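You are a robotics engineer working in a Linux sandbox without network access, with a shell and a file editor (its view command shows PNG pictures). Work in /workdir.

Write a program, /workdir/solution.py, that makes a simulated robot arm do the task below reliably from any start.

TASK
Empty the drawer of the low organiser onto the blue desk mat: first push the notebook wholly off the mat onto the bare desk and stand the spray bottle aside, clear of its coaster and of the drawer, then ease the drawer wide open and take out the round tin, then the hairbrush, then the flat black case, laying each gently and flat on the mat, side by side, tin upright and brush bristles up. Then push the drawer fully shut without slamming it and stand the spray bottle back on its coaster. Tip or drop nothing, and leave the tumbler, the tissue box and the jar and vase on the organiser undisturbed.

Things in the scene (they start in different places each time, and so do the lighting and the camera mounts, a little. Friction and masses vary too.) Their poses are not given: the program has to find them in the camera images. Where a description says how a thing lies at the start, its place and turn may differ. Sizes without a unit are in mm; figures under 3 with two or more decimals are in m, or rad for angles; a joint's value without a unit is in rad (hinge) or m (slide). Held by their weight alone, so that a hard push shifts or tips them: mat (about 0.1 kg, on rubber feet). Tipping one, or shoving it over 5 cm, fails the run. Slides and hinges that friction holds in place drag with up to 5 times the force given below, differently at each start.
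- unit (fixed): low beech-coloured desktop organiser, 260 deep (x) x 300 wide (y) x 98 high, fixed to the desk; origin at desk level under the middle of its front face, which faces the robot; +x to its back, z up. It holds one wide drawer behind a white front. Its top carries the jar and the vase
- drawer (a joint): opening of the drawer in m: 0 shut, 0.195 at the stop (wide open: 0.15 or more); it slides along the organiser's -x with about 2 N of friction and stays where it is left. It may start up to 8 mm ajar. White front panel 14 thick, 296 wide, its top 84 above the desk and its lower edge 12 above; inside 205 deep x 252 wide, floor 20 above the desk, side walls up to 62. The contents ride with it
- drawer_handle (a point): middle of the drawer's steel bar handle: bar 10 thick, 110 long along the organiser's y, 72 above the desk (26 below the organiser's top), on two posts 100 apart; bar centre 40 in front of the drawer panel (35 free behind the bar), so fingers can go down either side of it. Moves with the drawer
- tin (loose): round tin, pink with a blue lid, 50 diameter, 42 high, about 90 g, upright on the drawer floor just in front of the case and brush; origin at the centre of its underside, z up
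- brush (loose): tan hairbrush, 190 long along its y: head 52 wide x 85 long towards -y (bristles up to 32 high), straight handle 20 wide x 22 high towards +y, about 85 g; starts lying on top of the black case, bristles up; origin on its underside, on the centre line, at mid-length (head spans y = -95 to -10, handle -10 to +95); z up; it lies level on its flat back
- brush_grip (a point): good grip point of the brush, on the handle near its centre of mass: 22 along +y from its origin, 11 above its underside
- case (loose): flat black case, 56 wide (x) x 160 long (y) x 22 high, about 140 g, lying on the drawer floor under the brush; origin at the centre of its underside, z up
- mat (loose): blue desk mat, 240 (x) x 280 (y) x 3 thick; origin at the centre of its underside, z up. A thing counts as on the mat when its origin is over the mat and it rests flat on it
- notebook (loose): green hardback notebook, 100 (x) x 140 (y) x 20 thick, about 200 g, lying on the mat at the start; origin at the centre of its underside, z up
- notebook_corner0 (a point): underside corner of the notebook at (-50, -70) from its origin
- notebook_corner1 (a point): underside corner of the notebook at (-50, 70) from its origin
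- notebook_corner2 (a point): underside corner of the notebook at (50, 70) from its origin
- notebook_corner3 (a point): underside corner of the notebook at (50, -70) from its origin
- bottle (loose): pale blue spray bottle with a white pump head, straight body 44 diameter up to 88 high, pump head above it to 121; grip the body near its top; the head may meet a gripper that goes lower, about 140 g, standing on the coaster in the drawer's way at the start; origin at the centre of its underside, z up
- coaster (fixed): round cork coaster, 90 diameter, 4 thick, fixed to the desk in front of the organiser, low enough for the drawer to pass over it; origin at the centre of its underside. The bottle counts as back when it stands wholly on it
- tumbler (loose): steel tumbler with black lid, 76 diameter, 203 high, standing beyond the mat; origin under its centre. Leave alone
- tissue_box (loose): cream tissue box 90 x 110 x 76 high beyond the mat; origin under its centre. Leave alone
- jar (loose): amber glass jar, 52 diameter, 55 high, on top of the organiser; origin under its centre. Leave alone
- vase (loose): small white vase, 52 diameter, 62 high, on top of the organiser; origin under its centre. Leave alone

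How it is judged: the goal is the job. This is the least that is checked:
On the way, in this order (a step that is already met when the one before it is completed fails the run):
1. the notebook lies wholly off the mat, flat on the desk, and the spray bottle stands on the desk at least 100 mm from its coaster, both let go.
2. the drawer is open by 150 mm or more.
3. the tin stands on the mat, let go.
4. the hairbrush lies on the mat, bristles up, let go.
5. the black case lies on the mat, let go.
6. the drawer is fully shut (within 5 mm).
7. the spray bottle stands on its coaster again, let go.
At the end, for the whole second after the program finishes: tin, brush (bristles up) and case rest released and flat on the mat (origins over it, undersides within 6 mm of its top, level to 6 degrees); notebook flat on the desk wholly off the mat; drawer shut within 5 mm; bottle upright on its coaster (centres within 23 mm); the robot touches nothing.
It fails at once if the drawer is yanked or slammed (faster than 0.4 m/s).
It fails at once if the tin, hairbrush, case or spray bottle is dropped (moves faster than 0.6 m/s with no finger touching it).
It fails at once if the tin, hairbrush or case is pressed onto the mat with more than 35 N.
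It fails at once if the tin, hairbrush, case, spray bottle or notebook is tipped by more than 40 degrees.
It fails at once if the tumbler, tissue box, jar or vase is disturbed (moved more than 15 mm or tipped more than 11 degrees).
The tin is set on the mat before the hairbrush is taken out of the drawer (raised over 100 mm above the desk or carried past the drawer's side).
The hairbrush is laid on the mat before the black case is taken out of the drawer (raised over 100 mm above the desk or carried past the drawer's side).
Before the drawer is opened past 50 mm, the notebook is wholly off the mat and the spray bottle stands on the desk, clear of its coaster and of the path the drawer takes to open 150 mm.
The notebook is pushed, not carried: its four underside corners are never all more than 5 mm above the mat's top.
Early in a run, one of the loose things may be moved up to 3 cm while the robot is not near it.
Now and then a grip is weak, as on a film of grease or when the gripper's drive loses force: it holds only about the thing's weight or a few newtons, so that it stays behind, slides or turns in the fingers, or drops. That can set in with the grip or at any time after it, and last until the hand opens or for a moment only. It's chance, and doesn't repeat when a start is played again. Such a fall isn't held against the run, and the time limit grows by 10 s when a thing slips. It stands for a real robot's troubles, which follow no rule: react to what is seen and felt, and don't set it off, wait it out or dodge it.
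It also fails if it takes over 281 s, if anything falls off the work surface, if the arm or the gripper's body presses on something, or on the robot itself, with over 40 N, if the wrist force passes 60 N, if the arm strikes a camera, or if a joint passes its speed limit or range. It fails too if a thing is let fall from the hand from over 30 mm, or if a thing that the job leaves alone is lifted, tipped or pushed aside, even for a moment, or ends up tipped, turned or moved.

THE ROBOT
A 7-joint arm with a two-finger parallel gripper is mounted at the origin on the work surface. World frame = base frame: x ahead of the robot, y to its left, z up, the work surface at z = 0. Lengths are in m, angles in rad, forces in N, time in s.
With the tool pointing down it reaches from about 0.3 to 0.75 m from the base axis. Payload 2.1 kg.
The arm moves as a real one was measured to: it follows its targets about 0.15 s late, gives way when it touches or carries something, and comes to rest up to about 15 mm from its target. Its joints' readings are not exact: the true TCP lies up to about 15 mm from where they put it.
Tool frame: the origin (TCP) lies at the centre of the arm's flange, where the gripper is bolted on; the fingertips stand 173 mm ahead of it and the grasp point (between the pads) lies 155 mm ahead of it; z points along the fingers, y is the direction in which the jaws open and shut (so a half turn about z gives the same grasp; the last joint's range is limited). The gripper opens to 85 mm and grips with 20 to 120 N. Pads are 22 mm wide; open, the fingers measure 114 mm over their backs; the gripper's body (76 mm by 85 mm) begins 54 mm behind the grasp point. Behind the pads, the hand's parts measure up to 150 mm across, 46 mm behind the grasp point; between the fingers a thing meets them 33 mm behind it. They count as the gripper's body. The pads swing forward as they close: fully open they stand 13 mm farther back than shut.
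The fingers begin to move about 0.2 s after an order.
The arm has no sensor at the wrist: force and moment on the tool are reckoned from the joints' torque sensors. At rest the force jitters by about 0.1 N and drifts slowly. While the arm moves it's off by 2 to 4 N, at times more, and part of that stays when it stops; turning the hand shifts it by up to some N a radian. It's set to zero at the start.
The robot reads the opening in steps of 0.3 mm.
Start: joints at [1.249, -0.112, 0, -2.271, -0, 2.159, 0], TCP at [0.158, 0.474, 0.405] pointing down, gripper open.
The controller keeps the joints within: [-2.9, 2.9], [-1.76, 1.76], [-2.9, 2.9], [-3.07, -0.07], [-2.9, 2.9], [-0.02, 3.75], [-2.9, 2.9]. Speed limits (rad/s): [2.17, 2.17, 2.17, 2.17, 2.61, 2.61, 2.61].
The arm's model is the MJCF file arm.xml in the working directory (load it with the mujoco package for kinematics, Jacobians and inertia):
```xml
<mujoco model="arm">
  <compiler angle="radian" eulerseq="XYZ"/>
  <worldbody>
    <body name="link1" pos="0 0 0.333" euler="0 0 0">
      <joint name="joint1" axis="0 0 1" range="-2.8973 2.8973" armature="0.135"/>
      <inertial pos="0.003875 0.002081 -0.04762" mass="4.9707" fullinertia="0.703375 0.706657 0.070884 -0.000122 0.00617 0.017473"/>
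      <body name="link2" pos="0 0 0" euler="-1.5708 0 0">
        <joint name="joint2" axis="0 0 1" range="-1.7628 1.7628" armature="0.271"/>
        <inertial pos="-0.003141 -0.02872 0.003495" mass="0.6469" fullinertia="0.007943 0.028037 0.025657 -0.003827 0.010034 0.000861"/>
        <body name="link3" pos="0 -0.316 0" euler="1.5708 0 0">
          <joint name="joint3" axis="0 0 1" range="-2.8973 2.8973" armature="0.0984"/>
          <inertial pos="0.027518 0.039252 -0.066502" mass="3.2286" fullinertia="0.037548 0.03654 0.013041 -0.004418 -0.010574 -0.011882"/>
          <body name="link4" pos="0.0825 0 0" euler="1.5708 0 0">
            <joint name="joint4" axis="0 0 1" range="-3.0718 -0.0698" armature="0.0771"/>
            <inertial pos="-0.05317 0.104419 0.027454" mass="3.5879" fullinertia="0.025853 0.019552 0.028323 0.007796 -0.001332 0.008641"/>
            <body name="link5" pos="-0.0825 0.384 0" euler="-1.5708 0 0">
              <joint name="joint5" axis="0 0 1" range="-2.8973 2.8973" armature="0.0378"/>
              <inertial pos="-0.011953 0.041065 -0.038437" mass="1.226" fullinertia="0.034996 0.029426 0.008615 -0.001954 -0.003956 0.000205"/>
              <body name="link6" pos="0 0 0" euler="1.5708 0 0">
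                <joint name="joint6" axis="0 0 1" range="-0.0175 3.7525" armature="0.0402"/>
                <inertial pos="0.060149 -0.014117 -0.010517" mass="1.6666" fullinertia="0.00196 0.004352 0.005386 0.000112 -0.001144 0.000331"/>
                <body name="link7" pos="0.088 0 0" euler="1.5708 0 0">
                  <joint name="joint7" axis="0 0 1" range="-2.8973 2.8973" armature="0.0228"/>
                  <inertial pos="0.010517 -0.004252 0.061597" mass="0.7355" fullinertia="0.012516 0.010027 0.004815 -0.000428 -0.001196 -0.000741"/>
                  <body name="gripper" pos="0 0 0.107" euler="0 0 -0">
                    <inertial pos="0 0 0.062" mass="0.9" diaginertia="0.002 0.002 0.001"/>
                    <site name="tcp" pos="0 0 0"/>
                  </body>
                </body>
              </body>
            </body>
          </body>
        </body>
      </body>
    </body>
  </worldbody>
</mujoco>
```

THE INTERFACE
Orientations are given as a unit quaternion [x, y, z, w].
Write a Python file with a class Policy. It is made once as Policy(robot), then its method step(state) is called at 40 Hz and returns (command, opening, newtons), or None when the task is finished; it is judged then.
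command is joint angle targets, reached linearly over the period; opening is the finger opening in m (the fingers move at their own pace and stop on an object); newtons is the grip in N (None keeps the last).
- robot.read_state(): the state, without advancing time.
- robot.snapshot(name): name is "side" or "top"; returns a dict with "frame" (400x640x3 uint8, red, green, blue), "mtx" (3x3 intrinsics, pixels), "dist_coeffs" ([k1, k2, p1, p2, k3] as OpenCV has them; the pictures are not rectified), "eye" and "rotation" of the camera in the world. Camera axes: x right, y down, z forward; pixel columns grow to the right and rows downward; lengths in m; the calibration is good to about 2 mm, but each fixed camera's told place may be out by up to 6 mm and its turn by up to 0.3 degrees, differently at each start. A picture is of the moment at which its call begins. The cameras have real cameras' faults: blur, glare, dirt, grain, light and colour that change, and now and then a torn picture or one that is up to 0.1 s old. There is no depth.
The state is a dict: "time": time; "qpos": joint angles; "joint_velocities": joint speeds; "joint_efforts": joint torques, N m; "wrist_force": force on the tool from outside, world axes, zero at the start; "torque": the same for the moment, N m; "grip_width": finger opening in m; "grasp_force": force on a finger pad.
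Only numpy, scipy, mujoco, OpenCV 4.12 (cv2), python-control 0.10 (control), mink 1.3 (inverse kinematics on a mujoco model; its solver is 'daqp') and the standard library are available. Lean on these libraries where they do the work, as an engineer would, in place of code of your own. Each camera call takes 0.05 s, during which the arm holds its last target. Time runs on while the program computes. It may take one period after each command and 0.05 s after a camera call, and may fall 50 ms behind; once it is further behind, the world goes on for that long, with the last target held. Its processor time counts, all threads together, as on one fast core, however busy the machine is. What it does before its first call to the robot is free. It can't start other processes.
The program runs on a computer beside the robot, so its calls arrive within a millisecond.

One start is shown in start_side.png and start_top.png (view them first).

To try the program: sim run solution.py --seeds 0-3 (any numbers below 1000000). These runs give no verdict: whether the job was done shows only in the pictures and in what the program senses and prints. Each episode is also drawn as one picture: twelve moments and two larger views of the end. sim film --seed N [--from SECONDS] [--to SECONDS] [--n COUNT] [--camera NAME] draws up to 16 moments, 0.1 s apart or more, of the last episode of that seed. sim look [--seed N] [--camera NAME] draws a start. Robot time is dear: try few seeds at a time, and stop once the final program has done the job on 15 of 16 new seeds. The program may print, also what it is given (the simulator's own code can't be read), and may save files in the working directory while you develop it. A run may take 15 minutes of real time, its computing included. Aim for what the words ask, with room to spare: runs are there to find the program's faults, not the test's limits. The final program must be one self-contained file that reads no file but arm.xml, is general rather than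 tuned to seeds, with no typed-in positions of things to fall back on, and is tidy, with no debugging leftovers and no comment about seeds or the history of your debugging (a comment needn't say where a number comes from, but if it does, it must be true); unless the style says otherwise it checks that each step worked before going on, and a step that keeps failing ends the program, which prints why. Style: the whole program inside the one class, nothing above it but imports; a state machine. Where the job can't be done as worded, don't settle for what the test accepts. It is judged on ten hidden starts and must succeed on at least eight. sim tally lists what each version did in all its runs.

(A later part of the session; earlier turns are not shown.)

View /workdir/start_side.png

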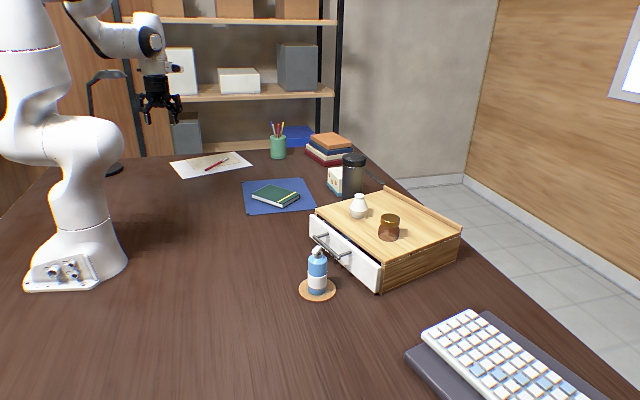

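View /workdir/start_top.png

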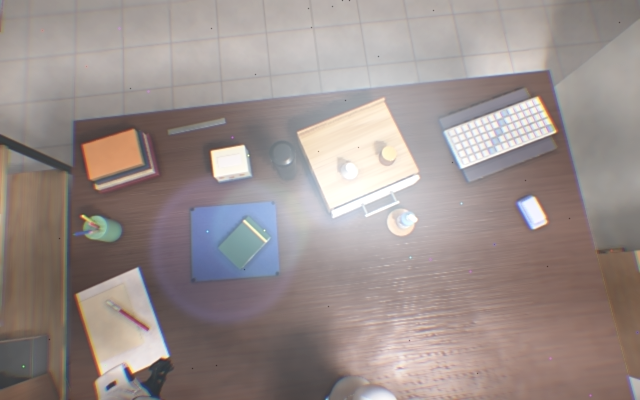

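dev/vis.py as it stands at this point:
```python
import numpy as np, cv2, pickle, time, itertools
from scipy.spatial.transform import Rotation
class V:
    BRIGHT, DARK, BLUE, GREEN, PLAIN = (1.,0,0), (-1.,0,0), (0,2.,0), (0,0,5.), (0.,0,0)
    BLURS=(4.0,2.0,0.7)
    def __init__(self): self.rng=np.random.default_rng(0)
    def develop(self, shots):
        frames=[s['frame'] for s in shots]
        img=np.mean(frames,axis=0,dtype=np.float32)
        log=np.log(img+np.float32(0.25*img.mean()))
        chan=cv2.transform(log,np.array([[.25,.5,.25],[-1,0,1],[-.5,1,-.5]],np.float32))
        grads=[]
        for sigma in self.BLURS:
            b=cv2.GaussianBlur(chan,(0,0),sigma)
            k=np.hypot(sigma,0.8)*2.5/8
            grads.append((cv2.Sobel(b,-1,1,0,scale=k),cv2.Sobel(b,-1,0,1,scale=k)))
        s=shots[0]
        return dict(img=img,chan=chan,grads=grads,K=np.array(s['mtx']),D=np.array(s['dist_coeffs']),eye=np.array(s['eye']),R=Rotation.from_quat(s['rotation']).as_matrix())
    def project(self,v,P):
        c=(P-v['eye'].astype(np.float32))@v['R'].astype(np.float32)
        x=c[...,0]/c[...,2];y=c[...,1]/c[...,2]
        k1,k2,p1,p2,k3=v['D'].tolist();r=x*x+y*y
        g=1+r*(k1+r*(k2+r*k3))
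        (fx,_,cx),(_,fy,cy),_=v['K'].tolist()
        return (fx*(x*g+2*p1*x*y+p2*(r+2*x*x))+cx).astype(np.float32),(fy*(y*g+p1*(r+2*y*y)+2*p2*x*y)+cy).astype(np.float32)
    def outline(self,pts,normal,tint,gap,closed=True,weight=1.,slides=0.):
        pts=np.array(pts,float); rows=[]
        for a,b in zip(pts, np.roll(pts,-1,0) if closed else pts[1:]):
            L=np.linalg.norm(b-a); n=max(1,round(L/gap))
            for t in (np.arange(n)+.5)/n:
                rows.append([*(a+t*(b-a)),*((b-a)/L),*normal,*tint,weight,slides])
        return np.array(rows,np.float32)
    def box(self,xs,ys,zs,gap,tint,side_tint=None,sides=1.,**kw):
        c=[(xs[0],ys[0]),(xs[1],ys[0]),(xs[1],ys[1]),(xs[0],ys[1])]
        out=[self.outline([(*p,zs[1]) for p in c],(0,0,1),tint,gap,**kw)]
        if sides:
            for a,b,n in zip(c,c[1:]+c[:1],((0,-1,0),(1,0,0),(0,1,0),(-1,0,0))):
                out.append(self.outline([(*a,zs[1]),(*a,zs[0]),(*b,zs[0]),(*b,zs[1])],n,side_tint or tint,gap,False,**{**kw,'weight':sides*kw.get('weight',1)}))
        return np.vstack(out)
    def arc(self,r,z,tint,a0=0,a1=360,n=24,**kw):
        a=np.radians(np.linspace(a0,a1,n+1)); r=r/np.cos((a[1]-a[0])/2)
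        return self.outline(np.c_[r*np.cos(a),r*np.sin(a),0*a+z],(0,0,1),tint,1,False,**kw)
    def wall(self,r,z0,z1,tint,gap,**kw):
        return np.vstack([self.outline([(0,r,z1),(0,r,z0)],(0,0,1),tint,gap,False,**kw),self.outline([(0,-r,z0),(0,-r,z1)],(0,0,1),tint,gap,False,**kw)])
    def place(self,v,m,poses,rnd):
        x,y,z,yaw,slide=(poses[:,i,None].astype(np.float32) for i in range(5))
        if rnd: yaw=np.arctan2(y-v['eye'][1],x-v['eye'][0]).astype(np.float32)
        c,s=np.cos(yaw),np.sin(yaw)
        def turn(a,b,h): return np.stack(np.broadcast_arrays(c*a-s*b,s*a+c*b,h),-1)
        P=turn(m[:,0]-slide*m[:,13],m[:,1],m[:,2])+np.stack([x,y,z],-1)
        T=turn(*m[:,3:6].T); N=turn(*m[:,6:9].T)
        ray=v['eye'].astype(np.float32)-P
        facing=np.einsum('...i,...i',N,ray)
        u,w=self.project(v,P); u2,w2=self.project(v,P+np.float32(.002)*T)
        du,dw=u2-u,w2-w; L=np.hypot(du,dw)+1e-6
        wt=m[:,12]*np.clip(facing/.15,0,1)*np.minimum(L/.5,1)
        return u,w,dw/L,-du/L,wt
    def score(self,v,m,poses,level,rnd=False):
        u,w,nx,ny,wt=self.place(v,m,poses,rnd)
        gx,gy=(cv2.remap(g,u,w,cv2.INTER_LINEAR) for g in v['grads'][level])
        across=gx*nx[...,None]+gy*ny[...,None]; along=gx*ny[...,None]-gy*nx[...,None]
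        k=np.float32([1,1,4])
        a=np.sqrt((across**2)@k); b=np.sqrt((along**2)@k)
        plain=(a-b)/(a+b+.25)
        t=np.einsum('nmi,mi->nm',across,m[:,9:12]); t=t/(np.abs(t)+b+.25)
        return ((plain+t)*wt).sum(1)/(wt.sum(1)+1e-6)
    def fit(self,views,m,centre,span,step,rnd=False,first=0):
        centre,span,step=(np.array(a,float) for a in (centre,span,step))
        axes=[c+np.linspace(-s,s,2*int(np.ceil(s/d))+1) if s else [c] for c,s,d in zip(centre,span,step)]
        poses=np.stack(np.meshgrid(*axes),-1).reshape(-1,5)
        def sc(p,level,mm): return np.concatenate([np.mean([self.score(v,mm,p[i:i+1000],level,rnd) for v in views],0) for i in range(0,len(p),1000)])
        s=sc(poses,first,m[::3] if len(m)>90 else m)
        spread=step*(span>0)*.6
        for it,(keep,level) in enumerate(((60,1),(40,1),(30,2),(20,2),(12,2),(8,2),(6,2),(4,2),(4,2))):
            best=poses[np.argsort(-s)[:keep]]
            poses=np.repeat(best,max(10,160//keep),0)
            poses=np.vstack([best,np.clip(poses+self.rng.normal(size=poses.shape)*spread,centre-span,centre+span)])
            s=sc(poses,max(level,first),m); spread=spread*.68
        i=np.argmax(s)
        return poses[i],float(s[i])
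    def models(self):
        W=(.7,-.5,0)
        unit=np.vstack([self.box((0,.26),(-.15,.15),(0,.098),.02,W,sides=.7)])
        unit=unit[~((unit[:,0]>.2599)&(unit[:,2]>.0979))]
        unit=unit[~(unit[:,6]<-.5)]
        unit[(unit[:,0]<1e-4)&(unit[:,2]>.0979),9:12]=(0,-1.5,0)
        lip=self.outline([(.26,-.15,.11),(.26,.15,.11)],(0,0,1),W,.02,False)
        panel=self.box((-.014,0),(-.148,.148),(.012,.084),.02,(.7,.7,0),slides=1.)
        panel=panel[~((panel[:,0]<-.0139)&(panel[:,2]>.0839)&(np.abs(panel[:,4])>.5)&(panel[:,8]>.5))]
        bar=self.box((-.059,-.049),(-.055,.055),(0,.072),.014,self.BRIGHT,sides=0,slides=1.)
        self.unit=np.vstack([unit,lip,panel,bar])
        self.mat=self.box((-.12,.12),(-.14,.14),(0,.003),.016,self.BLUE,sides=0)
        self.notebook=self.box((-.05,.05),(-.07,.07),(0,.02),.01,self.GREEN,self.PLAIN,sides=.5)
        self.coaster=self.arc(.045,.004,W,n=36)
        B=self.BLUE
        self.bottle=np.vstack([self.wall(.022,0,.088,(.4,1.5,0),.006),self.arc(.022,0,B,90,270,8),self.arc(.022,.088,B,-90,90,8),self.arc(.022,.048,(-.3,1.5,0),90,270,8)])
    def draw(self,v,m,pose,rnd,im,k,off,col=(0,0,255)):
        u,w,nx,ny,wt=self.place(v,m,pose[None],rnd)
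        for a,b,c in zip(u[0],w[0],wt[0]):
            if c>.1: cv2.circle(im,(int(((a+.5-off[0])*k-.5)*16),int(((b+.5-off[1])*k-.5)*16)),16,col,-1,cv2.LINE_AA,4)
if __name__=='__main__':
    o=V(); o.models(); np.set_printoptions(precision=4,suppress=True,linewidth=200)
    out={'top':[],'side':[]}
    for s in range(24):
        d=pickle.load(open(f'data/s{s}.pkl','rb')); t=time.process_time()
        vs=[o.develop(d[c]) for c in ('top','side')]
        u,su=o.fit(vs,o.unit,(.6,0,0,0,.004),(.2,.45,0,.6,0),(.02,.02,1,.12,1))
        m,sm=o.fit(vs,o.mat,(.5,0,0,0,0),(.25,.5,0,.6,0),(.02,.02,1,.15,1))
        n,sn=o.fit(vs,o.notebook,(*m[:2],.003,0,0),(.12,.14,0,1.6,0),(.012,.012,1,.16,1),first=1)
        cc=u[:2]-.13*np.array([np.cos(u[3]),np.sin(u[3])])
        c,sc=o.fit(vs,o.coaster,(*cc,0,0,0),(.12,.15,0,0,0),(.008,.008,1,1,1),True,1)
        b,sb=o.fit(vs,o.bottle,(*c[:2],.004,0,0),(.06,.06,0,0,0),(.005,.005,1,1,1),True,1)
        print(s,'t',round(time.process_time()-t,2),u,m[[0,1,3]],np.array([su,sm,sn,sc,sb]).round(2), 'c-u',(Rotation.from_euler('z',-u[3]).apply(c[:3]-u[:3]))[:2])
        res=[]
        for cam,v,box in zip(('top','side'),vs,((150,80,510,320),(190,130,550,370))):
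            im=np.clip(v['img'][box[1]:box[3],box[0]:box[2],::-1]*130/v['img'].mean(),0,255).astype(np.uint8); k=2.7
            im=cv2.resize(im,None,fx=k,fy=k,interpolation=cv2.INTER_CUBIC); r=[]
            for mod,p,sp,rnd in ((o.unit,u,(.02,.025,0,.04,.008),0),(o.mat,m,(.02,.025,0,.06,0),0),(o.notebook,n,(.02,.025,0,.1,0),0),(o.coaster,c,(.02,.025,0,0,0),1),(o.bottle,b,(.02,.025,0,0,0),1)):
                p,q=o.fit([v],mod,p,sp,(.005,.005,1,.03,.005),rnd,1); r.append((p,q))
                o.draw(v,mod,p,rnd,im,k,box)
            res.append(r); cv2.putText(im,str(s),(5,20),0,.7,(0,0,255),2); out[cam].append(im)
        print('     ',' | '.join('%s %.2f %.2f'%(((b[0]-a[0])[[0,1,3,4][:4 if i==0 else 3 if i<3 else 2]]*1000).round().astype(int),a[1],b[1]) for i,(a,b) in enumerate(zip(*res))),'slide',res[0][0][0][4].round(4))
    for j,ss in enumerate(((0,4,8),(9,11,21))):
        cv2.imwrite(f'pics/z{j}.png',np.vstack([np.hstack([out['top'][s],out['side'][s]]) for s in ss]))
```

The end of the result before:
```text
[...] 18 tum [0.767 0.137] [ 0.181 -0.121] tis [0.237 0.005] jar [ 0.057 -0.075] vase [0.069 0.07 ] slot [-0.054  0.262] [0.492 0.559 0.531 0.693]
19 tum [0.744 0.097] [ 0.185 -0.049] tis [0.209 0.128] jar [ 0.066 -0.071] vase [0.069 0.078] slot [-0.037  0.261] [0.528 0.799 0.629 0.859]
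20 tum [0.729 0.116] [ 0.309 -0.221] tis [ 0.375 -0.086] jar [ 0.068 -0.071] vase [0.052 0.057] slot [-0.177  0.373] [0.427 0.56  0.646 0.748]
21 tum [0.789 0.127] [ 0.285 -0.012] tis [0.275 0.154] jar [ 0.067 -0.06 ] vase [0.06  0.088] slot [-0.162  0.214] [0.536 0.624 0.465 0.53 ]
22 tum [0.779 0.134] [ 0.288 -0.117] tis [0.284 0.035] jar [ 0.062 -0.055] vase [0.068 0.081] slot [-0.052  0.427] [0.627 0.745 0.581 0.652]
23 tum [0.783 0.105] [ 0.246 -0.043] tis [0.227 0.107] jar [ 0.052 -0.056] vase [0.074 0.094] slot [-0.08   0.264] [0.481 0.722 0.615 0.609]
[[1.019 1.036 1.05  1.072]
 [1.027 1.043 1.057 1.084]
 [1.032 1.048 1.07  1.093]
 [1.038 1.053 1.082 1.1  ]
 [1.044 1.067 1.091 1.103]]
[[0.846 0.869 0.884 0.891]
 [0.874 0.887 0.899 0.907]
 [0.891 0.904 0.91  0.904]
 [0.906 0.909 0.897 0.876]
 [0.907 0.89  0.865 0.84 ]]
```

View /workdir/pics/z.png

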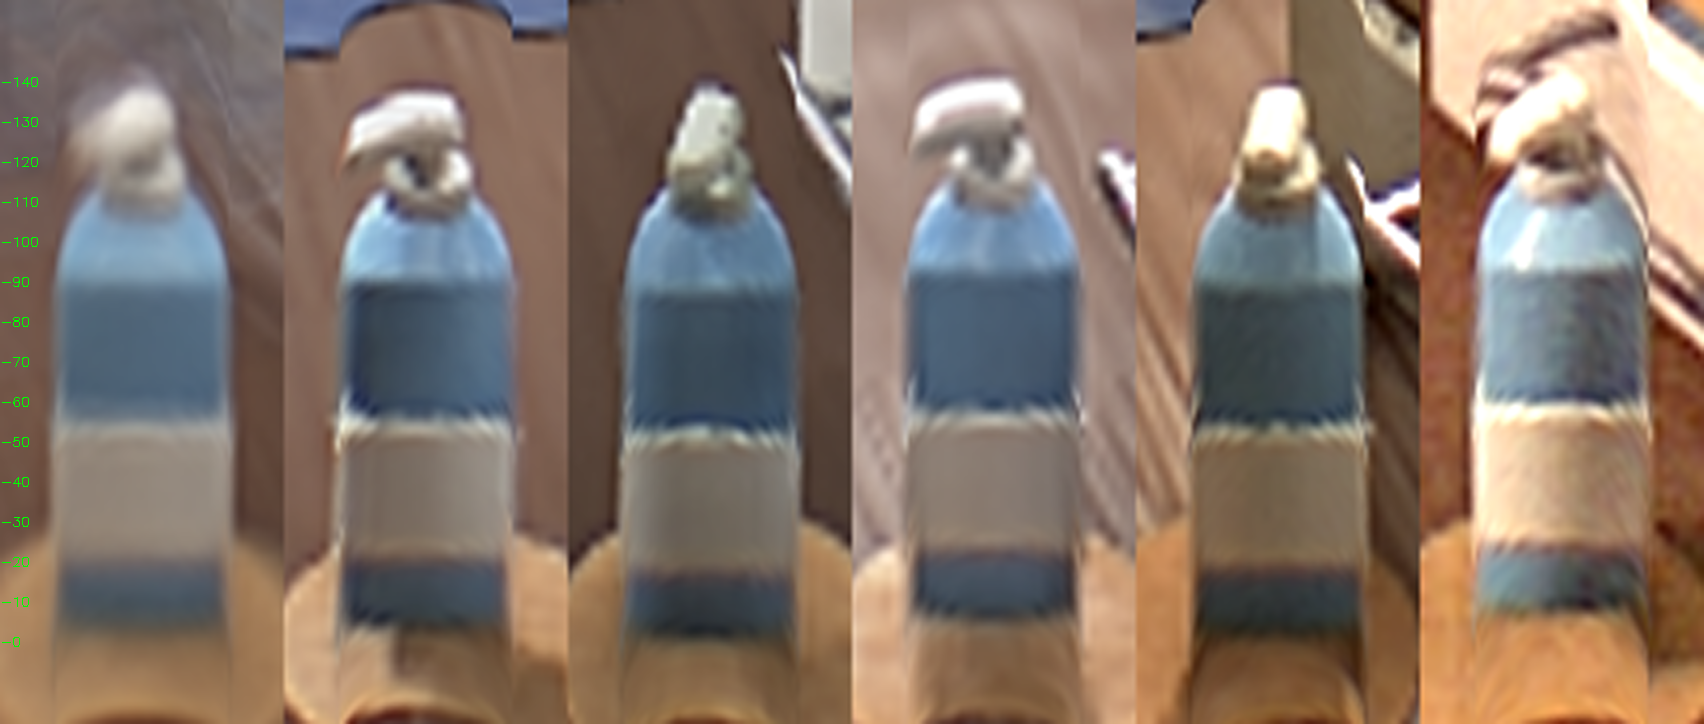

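```bash
cd /workdir; cat > solution.py <<'E'
import collections

import cv2
import mink
import mujoco
import numpy as np
from scipy.spatial.transform import Rotation


class Policy:
    """Empties the organiser's drawer onto the desk mat."""

    DT = 0.025
    FINGERS = 0.173
    PAD = 0.011
    TRAVEL_HEIGHT = 0.17
    SPEED_LIMITS = np.array([2.17] * 4 + [2.61] * 3)

    JOINT_STIFFNESS = np.array([40.0, 30, 50, 25, 35, 25, 10])
    JOINT_DAMPING = np.array([5.0, 7.5, 6.3, 6.3, 3.8, 2.5, 1.3])
    TOOL_STIFFNESS = np.repeat([700.0, 12.0], 3)
    TOOL_DAMPING = np.repeat([36.0, 1.5], 3)
    JOINT_FRICTION = np.array([0.96, 1.2, 0.8, 0.56, 0.8, 0.89, 0.44])
    LAG = 4

    PLAIN, BRIGHT, DARK = (0, 0, 0), (1, 0, 0), (-1, 0, 0)
    BLUE, GREEN, WOOD, WHITE = (0, 2, 0), (0, 0, 5), (0.7, -0.5, 0), (0.7, 0.7, 0)
    BLURS = (4.0, 2.0, 0.7)
    SEEN = 0.55

    def __init__(self, robot):
        cv2.setNumThreads(1)
        self.robot = robot
        self.rng = np.random.default_rng(0)
        self.arm = mujoco.MjModel.from_xml_path("arm.xml")
        self.kinematics = mujoco.MjData(self.arm)
        self.configuration = mink.Configuration(self.arm)
        self.tool_task = mink.FrameTask("tcp", "site", 1.0, 0.5, lm_damping=1e-3)
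        self.posture_task = mink.PostureTask(self.arm, [0, 0, 0.05, 0, 0.02, 0, 0])
        self.posture_task.set_target(np.zeros(7))
        self.shapes = self.make_shapes()

        self.offset = np.zeros(3)
        self.camera_shifts = {"top": np.zeros(3), "side": np.zeros(3)}
        self.poses = {}
        self.failures = collections.Counter()
        self.forces = collections.deque(maxlen=20)
        self.opening, self.grip = 0.085, 40.0
        self.state, self.action = "survey", None

    def step(self, sensed):
        self.sense(sensed)
        if self.action is None:
            self.start_servo()
            self.action = getattr(self, self.state)()
        while True:
            try:
                next(self.action)
                return self.servo(), self.opening, self.grip
            except StopIteration as end:
                self.state = end.value
            if self.state in ("done", "failed"):
                return None
            self.action = getattr(self, self.state)()

    def report(self, text):
        print(f"{self.sensed['time']:6.1f} s  {self.state}: {text}")

    def retry(self, state, why, tries=3):
        self.failures[self.state] += 1
        if self.failures[self.state] >= tries:
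            self.report(f"giving up: {why}")
            return "failed"
        self.report(f"{why}; trying again")
        return state

    # States

    def survey(self):
        yield
        self.look()
        unit, unit_score = self.fit("unit", (0.6, 0, 0, 0, 0.004), (0.2, 0.45, 0, 0.6, 0), 0.02, 0.12, blur=0)
        mat, mat_score = self.fit("mat", (0.5, 0, 0, 0, 0), (0.25, 0.5, 0, 0.6, 0), 0.02, 0.15, blur=0)
        fits = {name: self.fit("unit", unit, (0.025, 0.03, 0, 0.04, 0.006), 0.005, 0.02, views=[view])
                for name, view in self.views.items()}
        leader = "top" if fits["top"][1] > self.SEEN else "side"
        unit, unit_score = fits[leader]
        for name, (pose, score) in fits.items():
            if score > self.SEEN:
                shift = self.at(unit, 0.05, 0) - self.at(pose, 0.05, 0)
                self.camera_shifts[name] += shift
                self.views[name]["eye"] += shift
        unit, unit_score = self.fit("unit", unit, (0.004, 0.004, 0, 0.015, 0.006), 0.003, 0.01)
        mat, mat_score = self.fit("mat", mat, (0.025, 0.025, 0, 0.05, 0), 0.006, 0.03)
        coaster, coaster_score = self.fit("coaster", self.pose(self.at(unit, -0.15, 0)), (0.12, 0.15, 0, 0, 0), 0.007)
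        bottle, bottle_score = self.fit("bottle", coaster + (0, 0, 0.004, 0, 0), (0.06, 0.06, 0, 0, 0), 0.005)
        if min(unit_score, mat_score, coaster_score, bottle_score) < self.SEEN:
            return self.retry("survey", "can't make out the organiser, mat, coaster and bottle")
        beyond = self.pose(self.at(mat, 0.28, 0))
        self.poses.update(
            unit=unit, mat=mat, coaster=coaster, bottle=bottle,
            tumbler=self.fit("tumbler", beyond, (0.14, 0.28, 0, 0, 0), 0.009)[0],
            tissues=self.fit("tissues", beyond, (0.14, 0.28, 0, 1.6, 0), 0.014, 0.25)[0])
        self.aside = self.choose_aside()
        return "feel_desk"

    def feel_desk(self):
        self.opening = 0.0
        yield from self.travel(self.aside[:2], self.poses["unit"][3])
        yield from self.move(z=0.03)
        if not (yield from self.touch((0, 0, -1), 0.055)):
            return self.retry("feel_desk", "felt no desk")
        self.correct(self.tip[2] * np.array([0, 0, -1.0]))
        yield from self.move(z=0.02)
        return "feel_front"

    def feel_front(self):
        unit = self.poses["unit"]
        ahead = self.heading(unit[3])
        side = -np.copysign(0.11, self.local(unit, self.poses["bottle"])[1])
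        face = -0.014 - self.PAD
        yield from self.travel(self.at(unit, face - 0.033, side), unit[3])
        if (yield from self.move(z=0.066, speed=0.08, limit=8)):
            return self.retry("feel_front", "met something in front of the drawer")
        shut = yield from self.touch(ahead, 0.06, force=15)
        if shut:
            self.correct(ahead * (face - self.local(unit, self.tip)[0]))
            unit[4] = 0
        yield from self.move(self.target[:2] - 0.015 * ahead[:2])
        return "feel_side" if shut else self.retry("feel_front", "felt no drawer front")

    def feel_side(self):
        unit = self.poses["unit"]
        left = self.heading(unit[3] + np.pi / 2)
        face = -0.15 - self.PAD
        yield from self.travel(self.at(unit, 0.012, face - 0.028), unit[3] + np.pi / 2)
        if (yield from self.move(z=0.08, speed=0.08, limit=8)):
            return self.retry("feel_side", "met something beside the organiser")
        felt = yield from self.touch(left, 0.055)
        if felt:
            self.correct(left * (face - self.local(unit, self.tip)[1]))
        yield from self.move(self.target[:2] - 0.015 * left[:2])
        return "next_state" if felt else self.retry("feel_side", "felt no side of the organiser")

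    # Planning

    def choose_aside(self):
        unit = self.poses["unit"]
        spots = np.array([self.at(unit, x, y) for x in np.arange(-0.36, -0.11, 0.02) for y in (-0.225, -0.245)])
        ring = 0.04 * self.heading(np.linspace(0, 2 * np.pi, 16))
        reach = np.linalg.norm(spots, axis=1)
        cost = (np.linalg.norm(spots - self.poses["coaster"][:3], axis=1) + self.clutter(spots[:, None] + ring)
                + 3 * np.maximum(reach - 0.64, 0) + 3 * np.maximum(0.38 - reach, 0))
        return spots[np.argmin(cost)]

    # Geometry

    @staticmethod
    def pose(point, yaw=0.0):
        return np.array([*point[:3], yaw, 0.0])

    @staticmethod
    def heading(yaw):
        return np.stack([np.cos(yaw), np.sin(yaw), np.zeros_like(yaw)], -1)

    def at(self, pose, x, y):
        return pose[:3] + x * self.heading(pose[3]) + y * self.heading(pose[3] + np.pi / 2)

    def local(self, pose, points):
        axes = self.heading(pose[3] + np.array([0, np.pi / 2]))[:, :2]
        return (points[..., :2] - pose[:2]) @ axes.T

    def gap(self, points, pose, half_sizes):
        out = np.abs(self.local(pose, points)) - half_sizes
        return np.linalg.norm(np.maximum(out, 0), axis=-1) + np.minimum(out.max(-1), 0)

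    @staticmethod
    def wrap(angle, period=2 * np.pi):
        return (angle + period / 2) % period - period / 2

    @staticmethod
    def swing(opening):
        return 0.013 * (opening / 0.085) ** 2.7

    # Motion

    def sense(self, sensed):
        self.sensed = sensed
        self.forces.append(np.array(sensed["wrist_force"]))
        self.kinematics.qpos[:] = sensed["qpos"]
        mujoco.mj_kinematics(self.arm, self.kinematics)
        mujoco.mj_comPos(self.arm, self.kinematics)
        axes = self.kinematics.site_xmat[0].reshape(3, 3)
        self.tip = self.kinematics.site_xpos[0] + self.FINGERS * axes[:, 2] + self.offset
        self.yaw = np.arctan2(axes[1, 0], axes[0, 0])

    def start_servo(self):
        self.configuration.update(self.sensed["qpos"])
        self.target = np.append(self.tip, self.yaw)
        self.command = np.array(self.sensed["qpos"])
        self.planned = collections.deque([self.command] * (self.LAG + 1), self.LAG + 1)
        self.integral = np.zeros(7)

    def solve_joints(self):
        down = mink.SO3.from_z_radians(self.target[3]) @ mink.SO3.from_x_radians(np.pi)
        flange = self.target[:3] - self.offset + (0, 0, self.FINGERS)
        self.tool_task.set_target(mink.SE3.from_rotation_and_translation(down, flange))
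        for _ in range(2):
            change = mink.solve_ik(self.configuration, [self.tool_task, self.posture_task], 1.0, "daqp", 1e-6)
            self.configuration.integrate_inplace(change, 1.0)
        return self.configuration.q

    def servo(self):
        self.planned.append(self.solve_joints())
        speed = (self.planned[-1] - self.planned[-2]) / self.DT
        error = self.planned[0] - self.sensed["qpos"]
        jacobian = np.zeros((6, 7))
        mujoco.mj_jacSite(self.arm, self.kinematics, jacobian[:3], jacobian[3:], 0)
        stiffness = np.diag(self.JOINT_STIFFNESS) + (jacobian.T * self.TOOL_STIFFNESS) @ jacobian
        damping = np.diag(self.JOINT_DAMPING) + (jacobian.T * self.TOOL_DAMPING) @ jacobian
        drag = damping @ speed + 0.9 * self.JOINT_FRICTION * np.clip(speed / 0.008 + error / 0.003, -1, 1)
        if np.abs(speed).max() < 0.25:
            self.integral = np.clip(self.integral + 2 * error * self.DT, -0.02, 0.02)
        self.integral *= 0.995
        command = (self.planned[-1] + np.linalg.solve(stiffness, drag)
                   + 0.5 * np.clip(error, -0.01, 0.01) + self.integral)
        most = 0.8 * self.SPEED_LIMITS * self.DT
        self.command = self.command + np.clip(command - self.command, -most, most)
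        return self.command

    def correct(self, change):
        self.offset = self.offset + change
        self.tip = self.tip + change
        self.target[:3] += change
        self.report(f"the fingertips are {np.round(1000 * self.offset, 1)} mm from where the joints put them")

    def halt(self):
        self.target[:3] = self.tip
        self.planned.extend([self.solve_joints()] * (self.LAG + 1))

    def force(self):
        return np.mean([self.forces[i] for i in range(-min(4, len(self.forces)), 0)], axis=0)

    def wait(self, seconds):
        for _ in range(round(seconds / self.DT)):
            yield

    def settle(self):
        for count in range(40):
            yield
            if count > self.LAG and np.linalg.norm(self.tip - self.target[:3]) < 0.0012:
                break

    def move(self, xy=None, z=None, yaw=None, speed=0.15, limit=20.0):
        start, goal = self.target.copy(), self.target.copy()
        if xy is not None:
            goal[:2] = xy[:2]
        if z is not None:
            goal[2] = z
        if yaw is not None:
            goal[3] = yaw
        length = np.linalg.norm((goal - start)[:3])
        base_turn = np.arctan2(goal[1], goal[0]) - np.arctan2(start[1], start[0])
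        turn = max(abs(base_turn) / 0.6, abs(goal[3] - start[3] - base_turn) / 0.8)
        steps = int(max(length / speed, turn, 2.5 * np.sqrt(length), 0.1) / self.DT)
        rest = self.force()
        for t in np.minimum(np.arange(1, steps + self.LAG + 1) / steps, 1):
            self.target = start + (goal - start) * t ** 3 * (10 - 15 * t + 6 * t * t)
            yield
            if np.linalg.norm(self.forces[-1] - rest) > limit and (self.forces[-1] - rest) @ (goal - start)[:3] < 0:
                self.halt()
                return True
        return False

    def hand_yaw(self, yaw, xy):
        options = self.wrap(yaw) + np.pi * np.arange(-1, 2)
        wrist = np.abs(np.arctan2(xy[1], xy[0]) - options)
        return options[np.argmin(np.abs(options - self.target[3]) + 10 * (wrist > 2.55))]

    def travel(self, xy, yaw):
        if self.target[2] < self.TRAVEL_HEIGHT - 0.001:
            yield from self.move(z=self.TRAVEL_HEIGHT)
        yield from self.move(xy, self.TRAVEL_HEIGHT, self.hand_yaw(yaw, xy), speed=0.25)

    def touch(self, direction, distance, force=5.0, speed=0.012):
        direction = np.asarray(direction, float)
        yield from self.settle()
        rest, pressed = self.force(), 0
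        for _ in range(int(distance / speed / self.DT)):
            self.target[:3] += direction * speed * self.DT
            yield
            pressed = pressed + 1 if (rest - self.forces[-1]) @ direction > force else 0
            if pressed >= 2:
                self.halt()
                return True
        return False

    # Vision

    def look(self, frames=4):
        shots = [[self.robot.snapshot(name) for name in self.camera_shifts] for _ in range(frames)]
        self.views = {name: self.develop(series, self.camera_shifts[name])
                      for name, series in zip(self.camera_shifts, zip(*shots))}
        self.sense(self.robot.read_state())

    def develop(self, shots, shift):
        image = np.mean([shot["frame"] for shot in shots], axis=0, dtype=np.float32)
        view = dict(matrix=np.array(shots[0]["mtx"]), distortion=np.array(shots[0]["dist_coeffs"]),
                    eye=shots[0]["eye"] + shift, axes=Rotation.from_quat(shots[0]["rotation"]).as_matrix(),
                    image=image, gradients=[])
        channels = np.float32([[0.25, 0.5, 0.25], [-1, 0, 1], [-0.5, 1, -0.5]])
        clear = self.unhidden(view)[..., None]
        for blur in self.BLURS:
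            smooth = cv2.GaussianBlur(image, (0, 0), blur)
            level = cv2.GaussianBlur(smooth, (0, 0), blur + 1.5) + np.float32(0.25 * image.mean())
            scale = clear * np.float32(0.31 * np.hypot(blur, 0.8)) / level
            view["gradients"].append([cv2.transform(cv2.Sobel(smooth, -1, *order) * scale, channels)
                                      for order in ((1, 0), (0, 1))])
        return view

    def unhidden(self, view):
        links = self.kinematics.xpos
        flange = self.kinematics.site_xpos[0]
        across = 0.05 * self.kinematics.site_xmat[0].reshape(3, 3)[:, 1]
        knuckles = flange - (0, 0, 0.095)
        parts = [(np.zeros(3), links[2], 0.08), (links[2], links[3], 0.075), (links[3], links[4], 0.07),
                 (links[4], links[5], 0.075), (links[5], links[7], 0.065), (links[7], flange, 0.055),
                 (flange, knuckles, 0.045), (knuckles - across, knuckles + across, 0.025)]
        mask = np.ones(view["image"].shape[:2], np.float32)
        for start, end, radius in parts:
            points = np.linspace(start, end, 12) + self.offset
            depths = (points - view["eye"]) @ view["axes"][:, 2]
            for u, v, depth in zip(*self.project(view, points), depths):
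                if max(abs(u), abs(v)) < 2000:
                    cv2.circle(mask, (int(u), int(v)), int(view["matrix"][0, 0] * radius / depth), 0, -1)
        return mask

    @staticmethod
    def project(view, points):
        seen = (np.float32(points) - np.float32(view["eye"])) @ np.float32(view["axes"])
        x, y = seen[..., 0] / seen[..., 2], seen[..., 1] / seen[..., 2]
        k1, k2, p1, p2, k3 = view["distortion"].tolist()
        (fx, _, cx), (_, fy, cy), _ = view["matrix"].tolist()
        r = x * x + y * y
        radial = 1 + r * (k1 + r * (k2 + r * k3))
        return (fx * (x * radial + 2 * p1 * x * y + p2 * (r + 2 * x * x)) + cx,
                fy * (y * radial + 2 * p2 * x * y + p1 * (r + 2 * y * y)) + cy)

    def clutter(self, points):
        shares = []
        for view in self.views.values():
            u, v = self.project(view, points)
            slopes = np.concatenate([cv2.remap(g, u, v, cv2.INTER_LINEAR) for g in view["gradients"][0]], -1)
            shares.append(np.clip(np.linalg.norm(slopes, axis=-1) / 0.2 - 1, 0, 1).mean(-1))
        return np.mean(shares, axis=0)

    def probes(self, view, shape, poses):
        edges, is_round = shape
        x, y, z, yaw, slide = np.float32(poses).T[..., None]
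        if is_round:
            yaw = np.arctan2(y - float(view["eye"][1]), x - float(view["eye"][0]))
        cos, sin = np.cos(yaw), np.sin(yaw)

        def turned(a, b, c):
            return np.stack(np.broadcast_arrays(cos * a - sin * b, sin * a + cos * b, c), -1)

        points = turned(edges[:, 0] - slide * edges[:, 13], edges[:, 1], edges[:, 2]) + np.stack([x, y, z], -1)
        facing = np.einsum("...i,...i", turned(*edges[:, 6:9].T), np.float32(view["eye"]) - points)
        u, v = self.project(view, points)
        u_on, v_on = self.project(view, points + 0.002 * turned(*edges[:, 3:6].T))
        length = np.hypot(u_on - u, v_on - v) + 1e-6
        weight = edges[:, 12] * np.clip(facing / 0.15, 0, 1) * np.minimum(length / 0.5, 1)
        return u, v, (v_on - v) / length, (u - u_on) / length, weight

    def score(self, view, shape, poses, blur):
        u, v, in_u, in_v, weight = self.probes(view, shape, poses)
        slope_u, slope_v = (cv2.remap(g, u, v, cv2.INTER_LINEAR) for g in view["gradients"][blur])
        across = slope_u * in_u[..., None] + slope_v * in_v[..., None]
        along = slope_u * in_v[..., None] - slope_v * in_u[..., None]
        gains = np.float32([1, 1, 4])
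        edge, noise = np.sqrt(across ** 2 @ gains), np.sqrt(along ** 2 @ gains)
        tint = np.einsum("nmi,mi->nm", across, shape[0][:, 9:12])
        match = (edge - noise) / (edge + noise + 0.25) + tint / (np.abs(tint) + noise + 0.25)
        return (match * weight).sum(1) / (weight.sum(1) + 1e-6)

    def fit(self, name, centre, span, step, turn=1.0, blur=1, views=None):
        views = views or list(self.views.values())
        shape = edges, is_round = self.shapes[name]
        centre, span = np.array(centre, float), np.array(span, float)
        steps = np.array([step, step, step, turn, step])

        def scores(poses, shape, blur):
            parts = np.array_split(poses, len(poses) // 500 + 1)
            return np.hstack([[self.score(view, shape, part, blur) for view in views] for part in parts])

        axes = [c + np.linspace(-s, s, 2 * int(np.ceil(s / d)) + 1) for c, s, d in zip(centre, span, steps)]
        poses = np.stack(np.meshgrid(*axes), -1).reshape(-1, 5)
        found = scores(poses, (edges[::len(edges) // 60 + 1], is_round), blur)
        spread = 0.6 * steps
        for keep, level in ((60, 1), (40, 1), (30, 2), (20, 2), (12, 2), (8, 2), (6, 2), (4, 2), (4, 2)):
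            best = poses[np.argsort(-found.sum(0))[:keep]]
            near = np.repeat(best, max(8, 120 // keep), axis=0)
            near += self.rng.normal(size=near.shape) * spread
            poses = np.vstack([best, np.clip(near, centre - span, centre + span)])
            found = scores(poses, shape, level)
            spread *= 0.68
        best = np.argmax(found.sum(0))
        return poses[best], found[:, best].max()

    # Shapes

    @staticmethod
    def outline(corners, tint, spacing, normal=(0, 0, 1), weight=1.0, slides=0.0):
        corners, rows = np.array(corners, float), []
        for start, end in zip(corners, corners[1:]):
            length = np.linalg.norm(end - start)
            count = max(1, round(length / spacing))
            for t in (np.arange(count) + 0.5) / count:
                rows.append([*(start + t * (end - start)), *((end - start) / length), *normal, *tint, weight, slides])
        return np.float32(rows)

    def plate(self, xs, ys, z, tint, spacing, **more):
        return self.outline([(xs[i], ys[j], z) for i, j in ((0, 0), (1, 0), (1, 1), (0, 1), (0, 0))],
                            tint, spacing, **more)

    def sides(self, xs, ys, zs, tint, spacing, **more):
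        corners = [(xs[i], ys[j]) for i, j in ((0, 0), (1, 0), (1, 1), (0, 1), (0, 0))]
        normals = ((0, -1, 0), (1, 0, 0), (0, 1, 0), (-1, 0, 0))
        return np.vstack([self.outline([(*a, zs[1]), (*a, zs[0]), (*b, zs[0]), (*b, zs[1])], tint, spacing, n, **more)
                          for a, b, n in zip(corners, corners[1:], normals)])

    def arc(self, radius, z, tint, count, degrees=(0, 360), **more):
        angles = np.radians(np.linspace(*degrees, count + 1))
        corners = radius / np.cos((angles[1] - angles[0]) / 2) * self.heading(angles) + (0, 0, z)
        return self.outline(corners, tint, 1.0, **more)

    def flanks(self, radius, zs, tint, spacing):
        return np.vstack([self.outline([(0, radius, zs[1]), (0, radius, zs[0])], tint, spacing),
                          self.outline([(0, -radius, zs[0]), (0, -radius, zs[1])], tint, spacing)])

    def make_shapes(self):
        near, far = (90, 270), (-90, 90)
        panel = [self.outline([(-0.014, -0.148, 0.084), (0, -0.148, 0.084), (0, 0.148, 0.084), (-0.014, 0.148, 0.084)],
                              self.WHITE, 0.02, slides=1),
                 self.sides((-0.014, 0), (-0.148, 0.148), (0.012, 0.084), self.WHITE, 0.02, slides=1),
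                 self.plate((-0.059, -0.049), (-0.055, 0.055), 0.072, self.BRIGHT, 0.014, slides=1)]
        panel[1] = panel[1][panel[1][:, 6] < 0.5]
        body = self.sides((0, 0.26), (-0.15, 0.15), (0, 0.098), self.WOOD, 0.02, weight=0.7)
        unit = [self.outline([(0, -0.15, 0.098), (0.26, -0.15, 0.098)], self.WOOD, 0.02),
                self.outline([(0.261, -0.15, 0.116), (0.261, 0.15, 0.116)], self.WOOD, 0.02),
                self.outline([(0.26, 0.15, 0.098), (0, 0.15, 0.098)], self.WOOD, 0.02),
                self.outline([(0, 0.15, 0.098), (0, -0.15, 0.098)], (0.3, -1.5, 0), 0.02),
                body[body[:, 7] != 0]]
        notebook = (-0.05, 0.05), (-0.07, 0.07)
        tissues = (-0.045, 0.045), (-0.055, 0.055)
        flat = dict(
            unit=unit + panel,
            drawer=panel,
            mat=[self.plate((-0.12, 0.12), (-0.14, 0.14), 0.003, self.BLUE, 0.018)],
            notebook=[self.plate(*notebook, 0.02, self.GREEN, 0.01),
                      self.sides(*notebook, (0, 0.02), self.PLAIN, 0.015, weight=0.6)],
            tissues=[self.plate(*tissues, 0.076, self.WHITE, 0.012),
                     self.sides(*tissues, (0, 0.076), self.WHITE, 0.018, weight=0.8)])
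        round_ = dict(
            coaster=[self.arc(0.045, 0.004, self.WOOD, 18, far), self.arc(0.045, 0.001, self.WOOD, 18, near)],
            bottle=[self.flanks(0.022, (0, 0.088), (0.4, 1.5, 0), 0.006), self.arc(0.022, 0, self.BLUE, 8, near),
                    self.arc(0.022, 0.017, (0.3, -1.5, 0), 8, near), self.arc(0.022, 0.052, (-0.3, 1.5, 0), 8, near),
                    self.arc(0.022, 0.088, self.BLUE, 4, (-90, -35)), self.arc(0.022, 0.088, self.BLUE, 4, (35, 90))],
            tumbler=[self.arc(0.038, 0.203, (-0.5, 1.5, 0), 24), self.flanks(0.036, (0.02, 0.2), self.BLUE, 0.015)])
        return {name: (np.vstack(parts), name in round_) for name, parts in {**flat, **round_}.items()}
E
cat > dev/log.py <<'E'

import pickle as _pk
_Base = Policy
class Policy(_Base):
    def __init__(s, robot):
        super().__init__(robot); s._log=[]; s._looks=[]; s._id=None
    def look(s, *a, **k):
        super().look(*a, **k)
        if s._id is None: s._id=int(s.views['top']['eye'][0]*1e6)
        s._looks.append(dict(t=s.sensed['time'],state=s.state,q=np.array(s.sensed['qpos']),w=s.sensed['grip_width'],tip=s.tip.copy(),yaw=s.yaw,offset=s.offset.copy(),fits=[],poses={k:v.copy() for k,v in s.poses.items()},
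            views={n:dict(image=v['image'].astype(np.float16),matrix=v['matrix'],distortion=v['distortion'],eye=v['eye'],axes=v['axes']) for n,v in s.views.items()}))
    def fit(s,name,*a,**k):
        r=super().fit(name,*a,**k); s._looks[-1]['fits'].append((name,r[0].copy(),float(r[1]))); return r
    def _save(s):
        fn='/workdir/data/run_%d.pkl'%s._id; _pk.dump((s._log,s._looks),open(fn,'wb'))
    def step(s, st):
        if not s._log: s._first=True
        try: r=super().step(st)
        except Exception: s._save(); raise
        s._log.append(dict(st,state=s.state,target=s.target.copy(),tip=s.tip.copy(),opening=s.opening))
        if len(s._log)==5: print('LOG',s._id)
        if r is None or (len(s._log)>100 and s.state!=s._log[-2]['state'] and False): s._save()
        if s._id and len(s._log)%40==0:
            with open('/workdir/data/live_%d.pkl'%s._id,'ab') as f:
                _pk.dump((s._log[-40:],s._looks[getattr(s,'_n',0):]),f); s._n=len(s._looks)
        return r
E
cat > dev/exp2.py <<'E'
    def next_state(s):
        u=s.poses['unit']
        for xy in ((.3,.0),(.3,.25),(.5,.5),(.42,.25),(.65,.22),(.3,-.3)):
            yield from s.travel(xy,1.57); yield from s.move(z=.03); yield from s.settle(); s.look()
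            yield from s.touch((0,0,-1),.05); s.report(f'{xy} {s.tip}'); yield from s.move(z=.02)
        b=s.poses['bottle']; s.opening=.085
        yield from s.travel(b,u[3]); yield from s.move(z=.004+.068,speed=.06); yield from s.settle(); s.look(); s.opening=0; yield from s.wait(1); s.report(s.sensed['grip_width'])
        yield from s.move(z=.085); s.look(); yield from s.move(s.aside,speed=.08); yield from s.touch((0,0,-1),.03); s.report(s.tip); s.opening=.085; yield from s.wait(.8)
        s.opening=.085; yield from s.move(z=.17); s.opening=.032; yield from s.travel(s.at(u,-.054,0),u[3]+1.5708); yield from s.move(z=.058,speed=.06,limit=8); yield from s.settle(); s.look()
        s.opening=0; yield from s.wait(.8); s.report(s.sensed['grip_width']); yield from s.move(s.at(u,-.054-.186,0),speed=.05); s.opening=.032; yield from s.wait(.6); s.look()
        yield from s.travel((.25,.3),1.57); yield from s.settle(); s.look()
        return 'done'
E
cat solution.py dev/log.py dev/exp2.py > dev/run.py; time sim run dev/run.py --seeds 0-1
```

```text
seed 0: ran (100.52 s, 1.05 s of it while the program computed)
  peaks (forces smoothed over 0.04 s; joint_speed as a share of its limit): {'wrist_N': 16.11, 'joint_speed': 0.79}
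  printed:
    LOG 352231
       8.6 s  feel_desk: the fingertips are [ 0.   0.  -5.6] mm from where the joints put them
      17.2 s  feel_front: the fingertips are [-4.9  1.4 -5.6] mm from where the joints put them
      23.9 s  feel_side: the fingertips are [-4.1  4.1 -5.6] mm from where the joints put them
      31.5 s  next_state: (0.3, 0.0) [ 2.99842123e-01  4.00967880e-05 -1.85425829e-03]
      39.6 s  next_state: (0.3, 0.25) [ 0.30033819  0.24984857 -0.00116558]
      47.3 s  next_state: (0.5, 0.5) [0.49982993 0.49981487 0.00174286]
      54.8 s  next_state: (0.42, 0.25) [0.41993757 0.24988424 0.00293797]
      62.4 s  next_state: (0.65, 0.22) [0.64988073 0.21987701 0.00152803]
      71.5 s  next_state: (0.3, -0.3) [ 0.30017687 -0.30016472 -0.00085882]
      77.6 s  next_state: 0.04234
      82.8 s  next_state: [ 0.3999633  -0.33857941  0.06867556]
      90.3 s  next_state: 0.008468
seed 1: ran (102.75 s, 1.02 s of it while the program computed)
  peaks (forces smoothed over 0.04 s; joint_speed as a share of its limit): {'wrist_N': 18.23, 'joint_speed': 0.94}
  printed:
    LOG 334725
       9.0 s  feel_desk: the fingertips are [ 0.   0.  -6.7] mm from where the joints put them
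      18.3 s  feel_front: the fingertips are [-13.8  -1.3  -6.7] mm from where the joints put them
      24.1 s  feel_side: the fingertips are [-15.2  13.8  -6.7] mm from where the joints put them
      32.2 s  next_state: (0.3, 0.0) [ 2.99915522e-01 -1.69206385e-05 -2.89517660e-03]
      40.5 s  next_state: (0.3, 0.25) [ 0.3002462   0.24982124 -0.00230119]
      48.3 s  next_state: (0.5, 0.5) [0.49983682 0.49986753 0.00068274]
      56.1 s  next_state: (0.42, 0.25) [0.42002671 0.24997796 0.00173551]
      63.8 s  next_state: (0.65, 0.22) [6.49842737e-01 2.19864502e-01 4.54554485e-04]
      73.0 s  next_state: (0.3, -0.3) [ 0.30014519 -0.30017744 -0.00186632]
      79.5 s  next_state: 0.04234
      84.7 s  next_state: [ 0.46770745 -0.43869485  0.06890593]
      92.2 s  next_state: 0.008468
seed 0 drawn, picture: /workdir/pics/film_28_0.png
seed 1 drawn, picture: /workdir/pics/film_28_1.png
2 run

real	1m50.105s
user	0m0.023s
sys	0m0.014s
```

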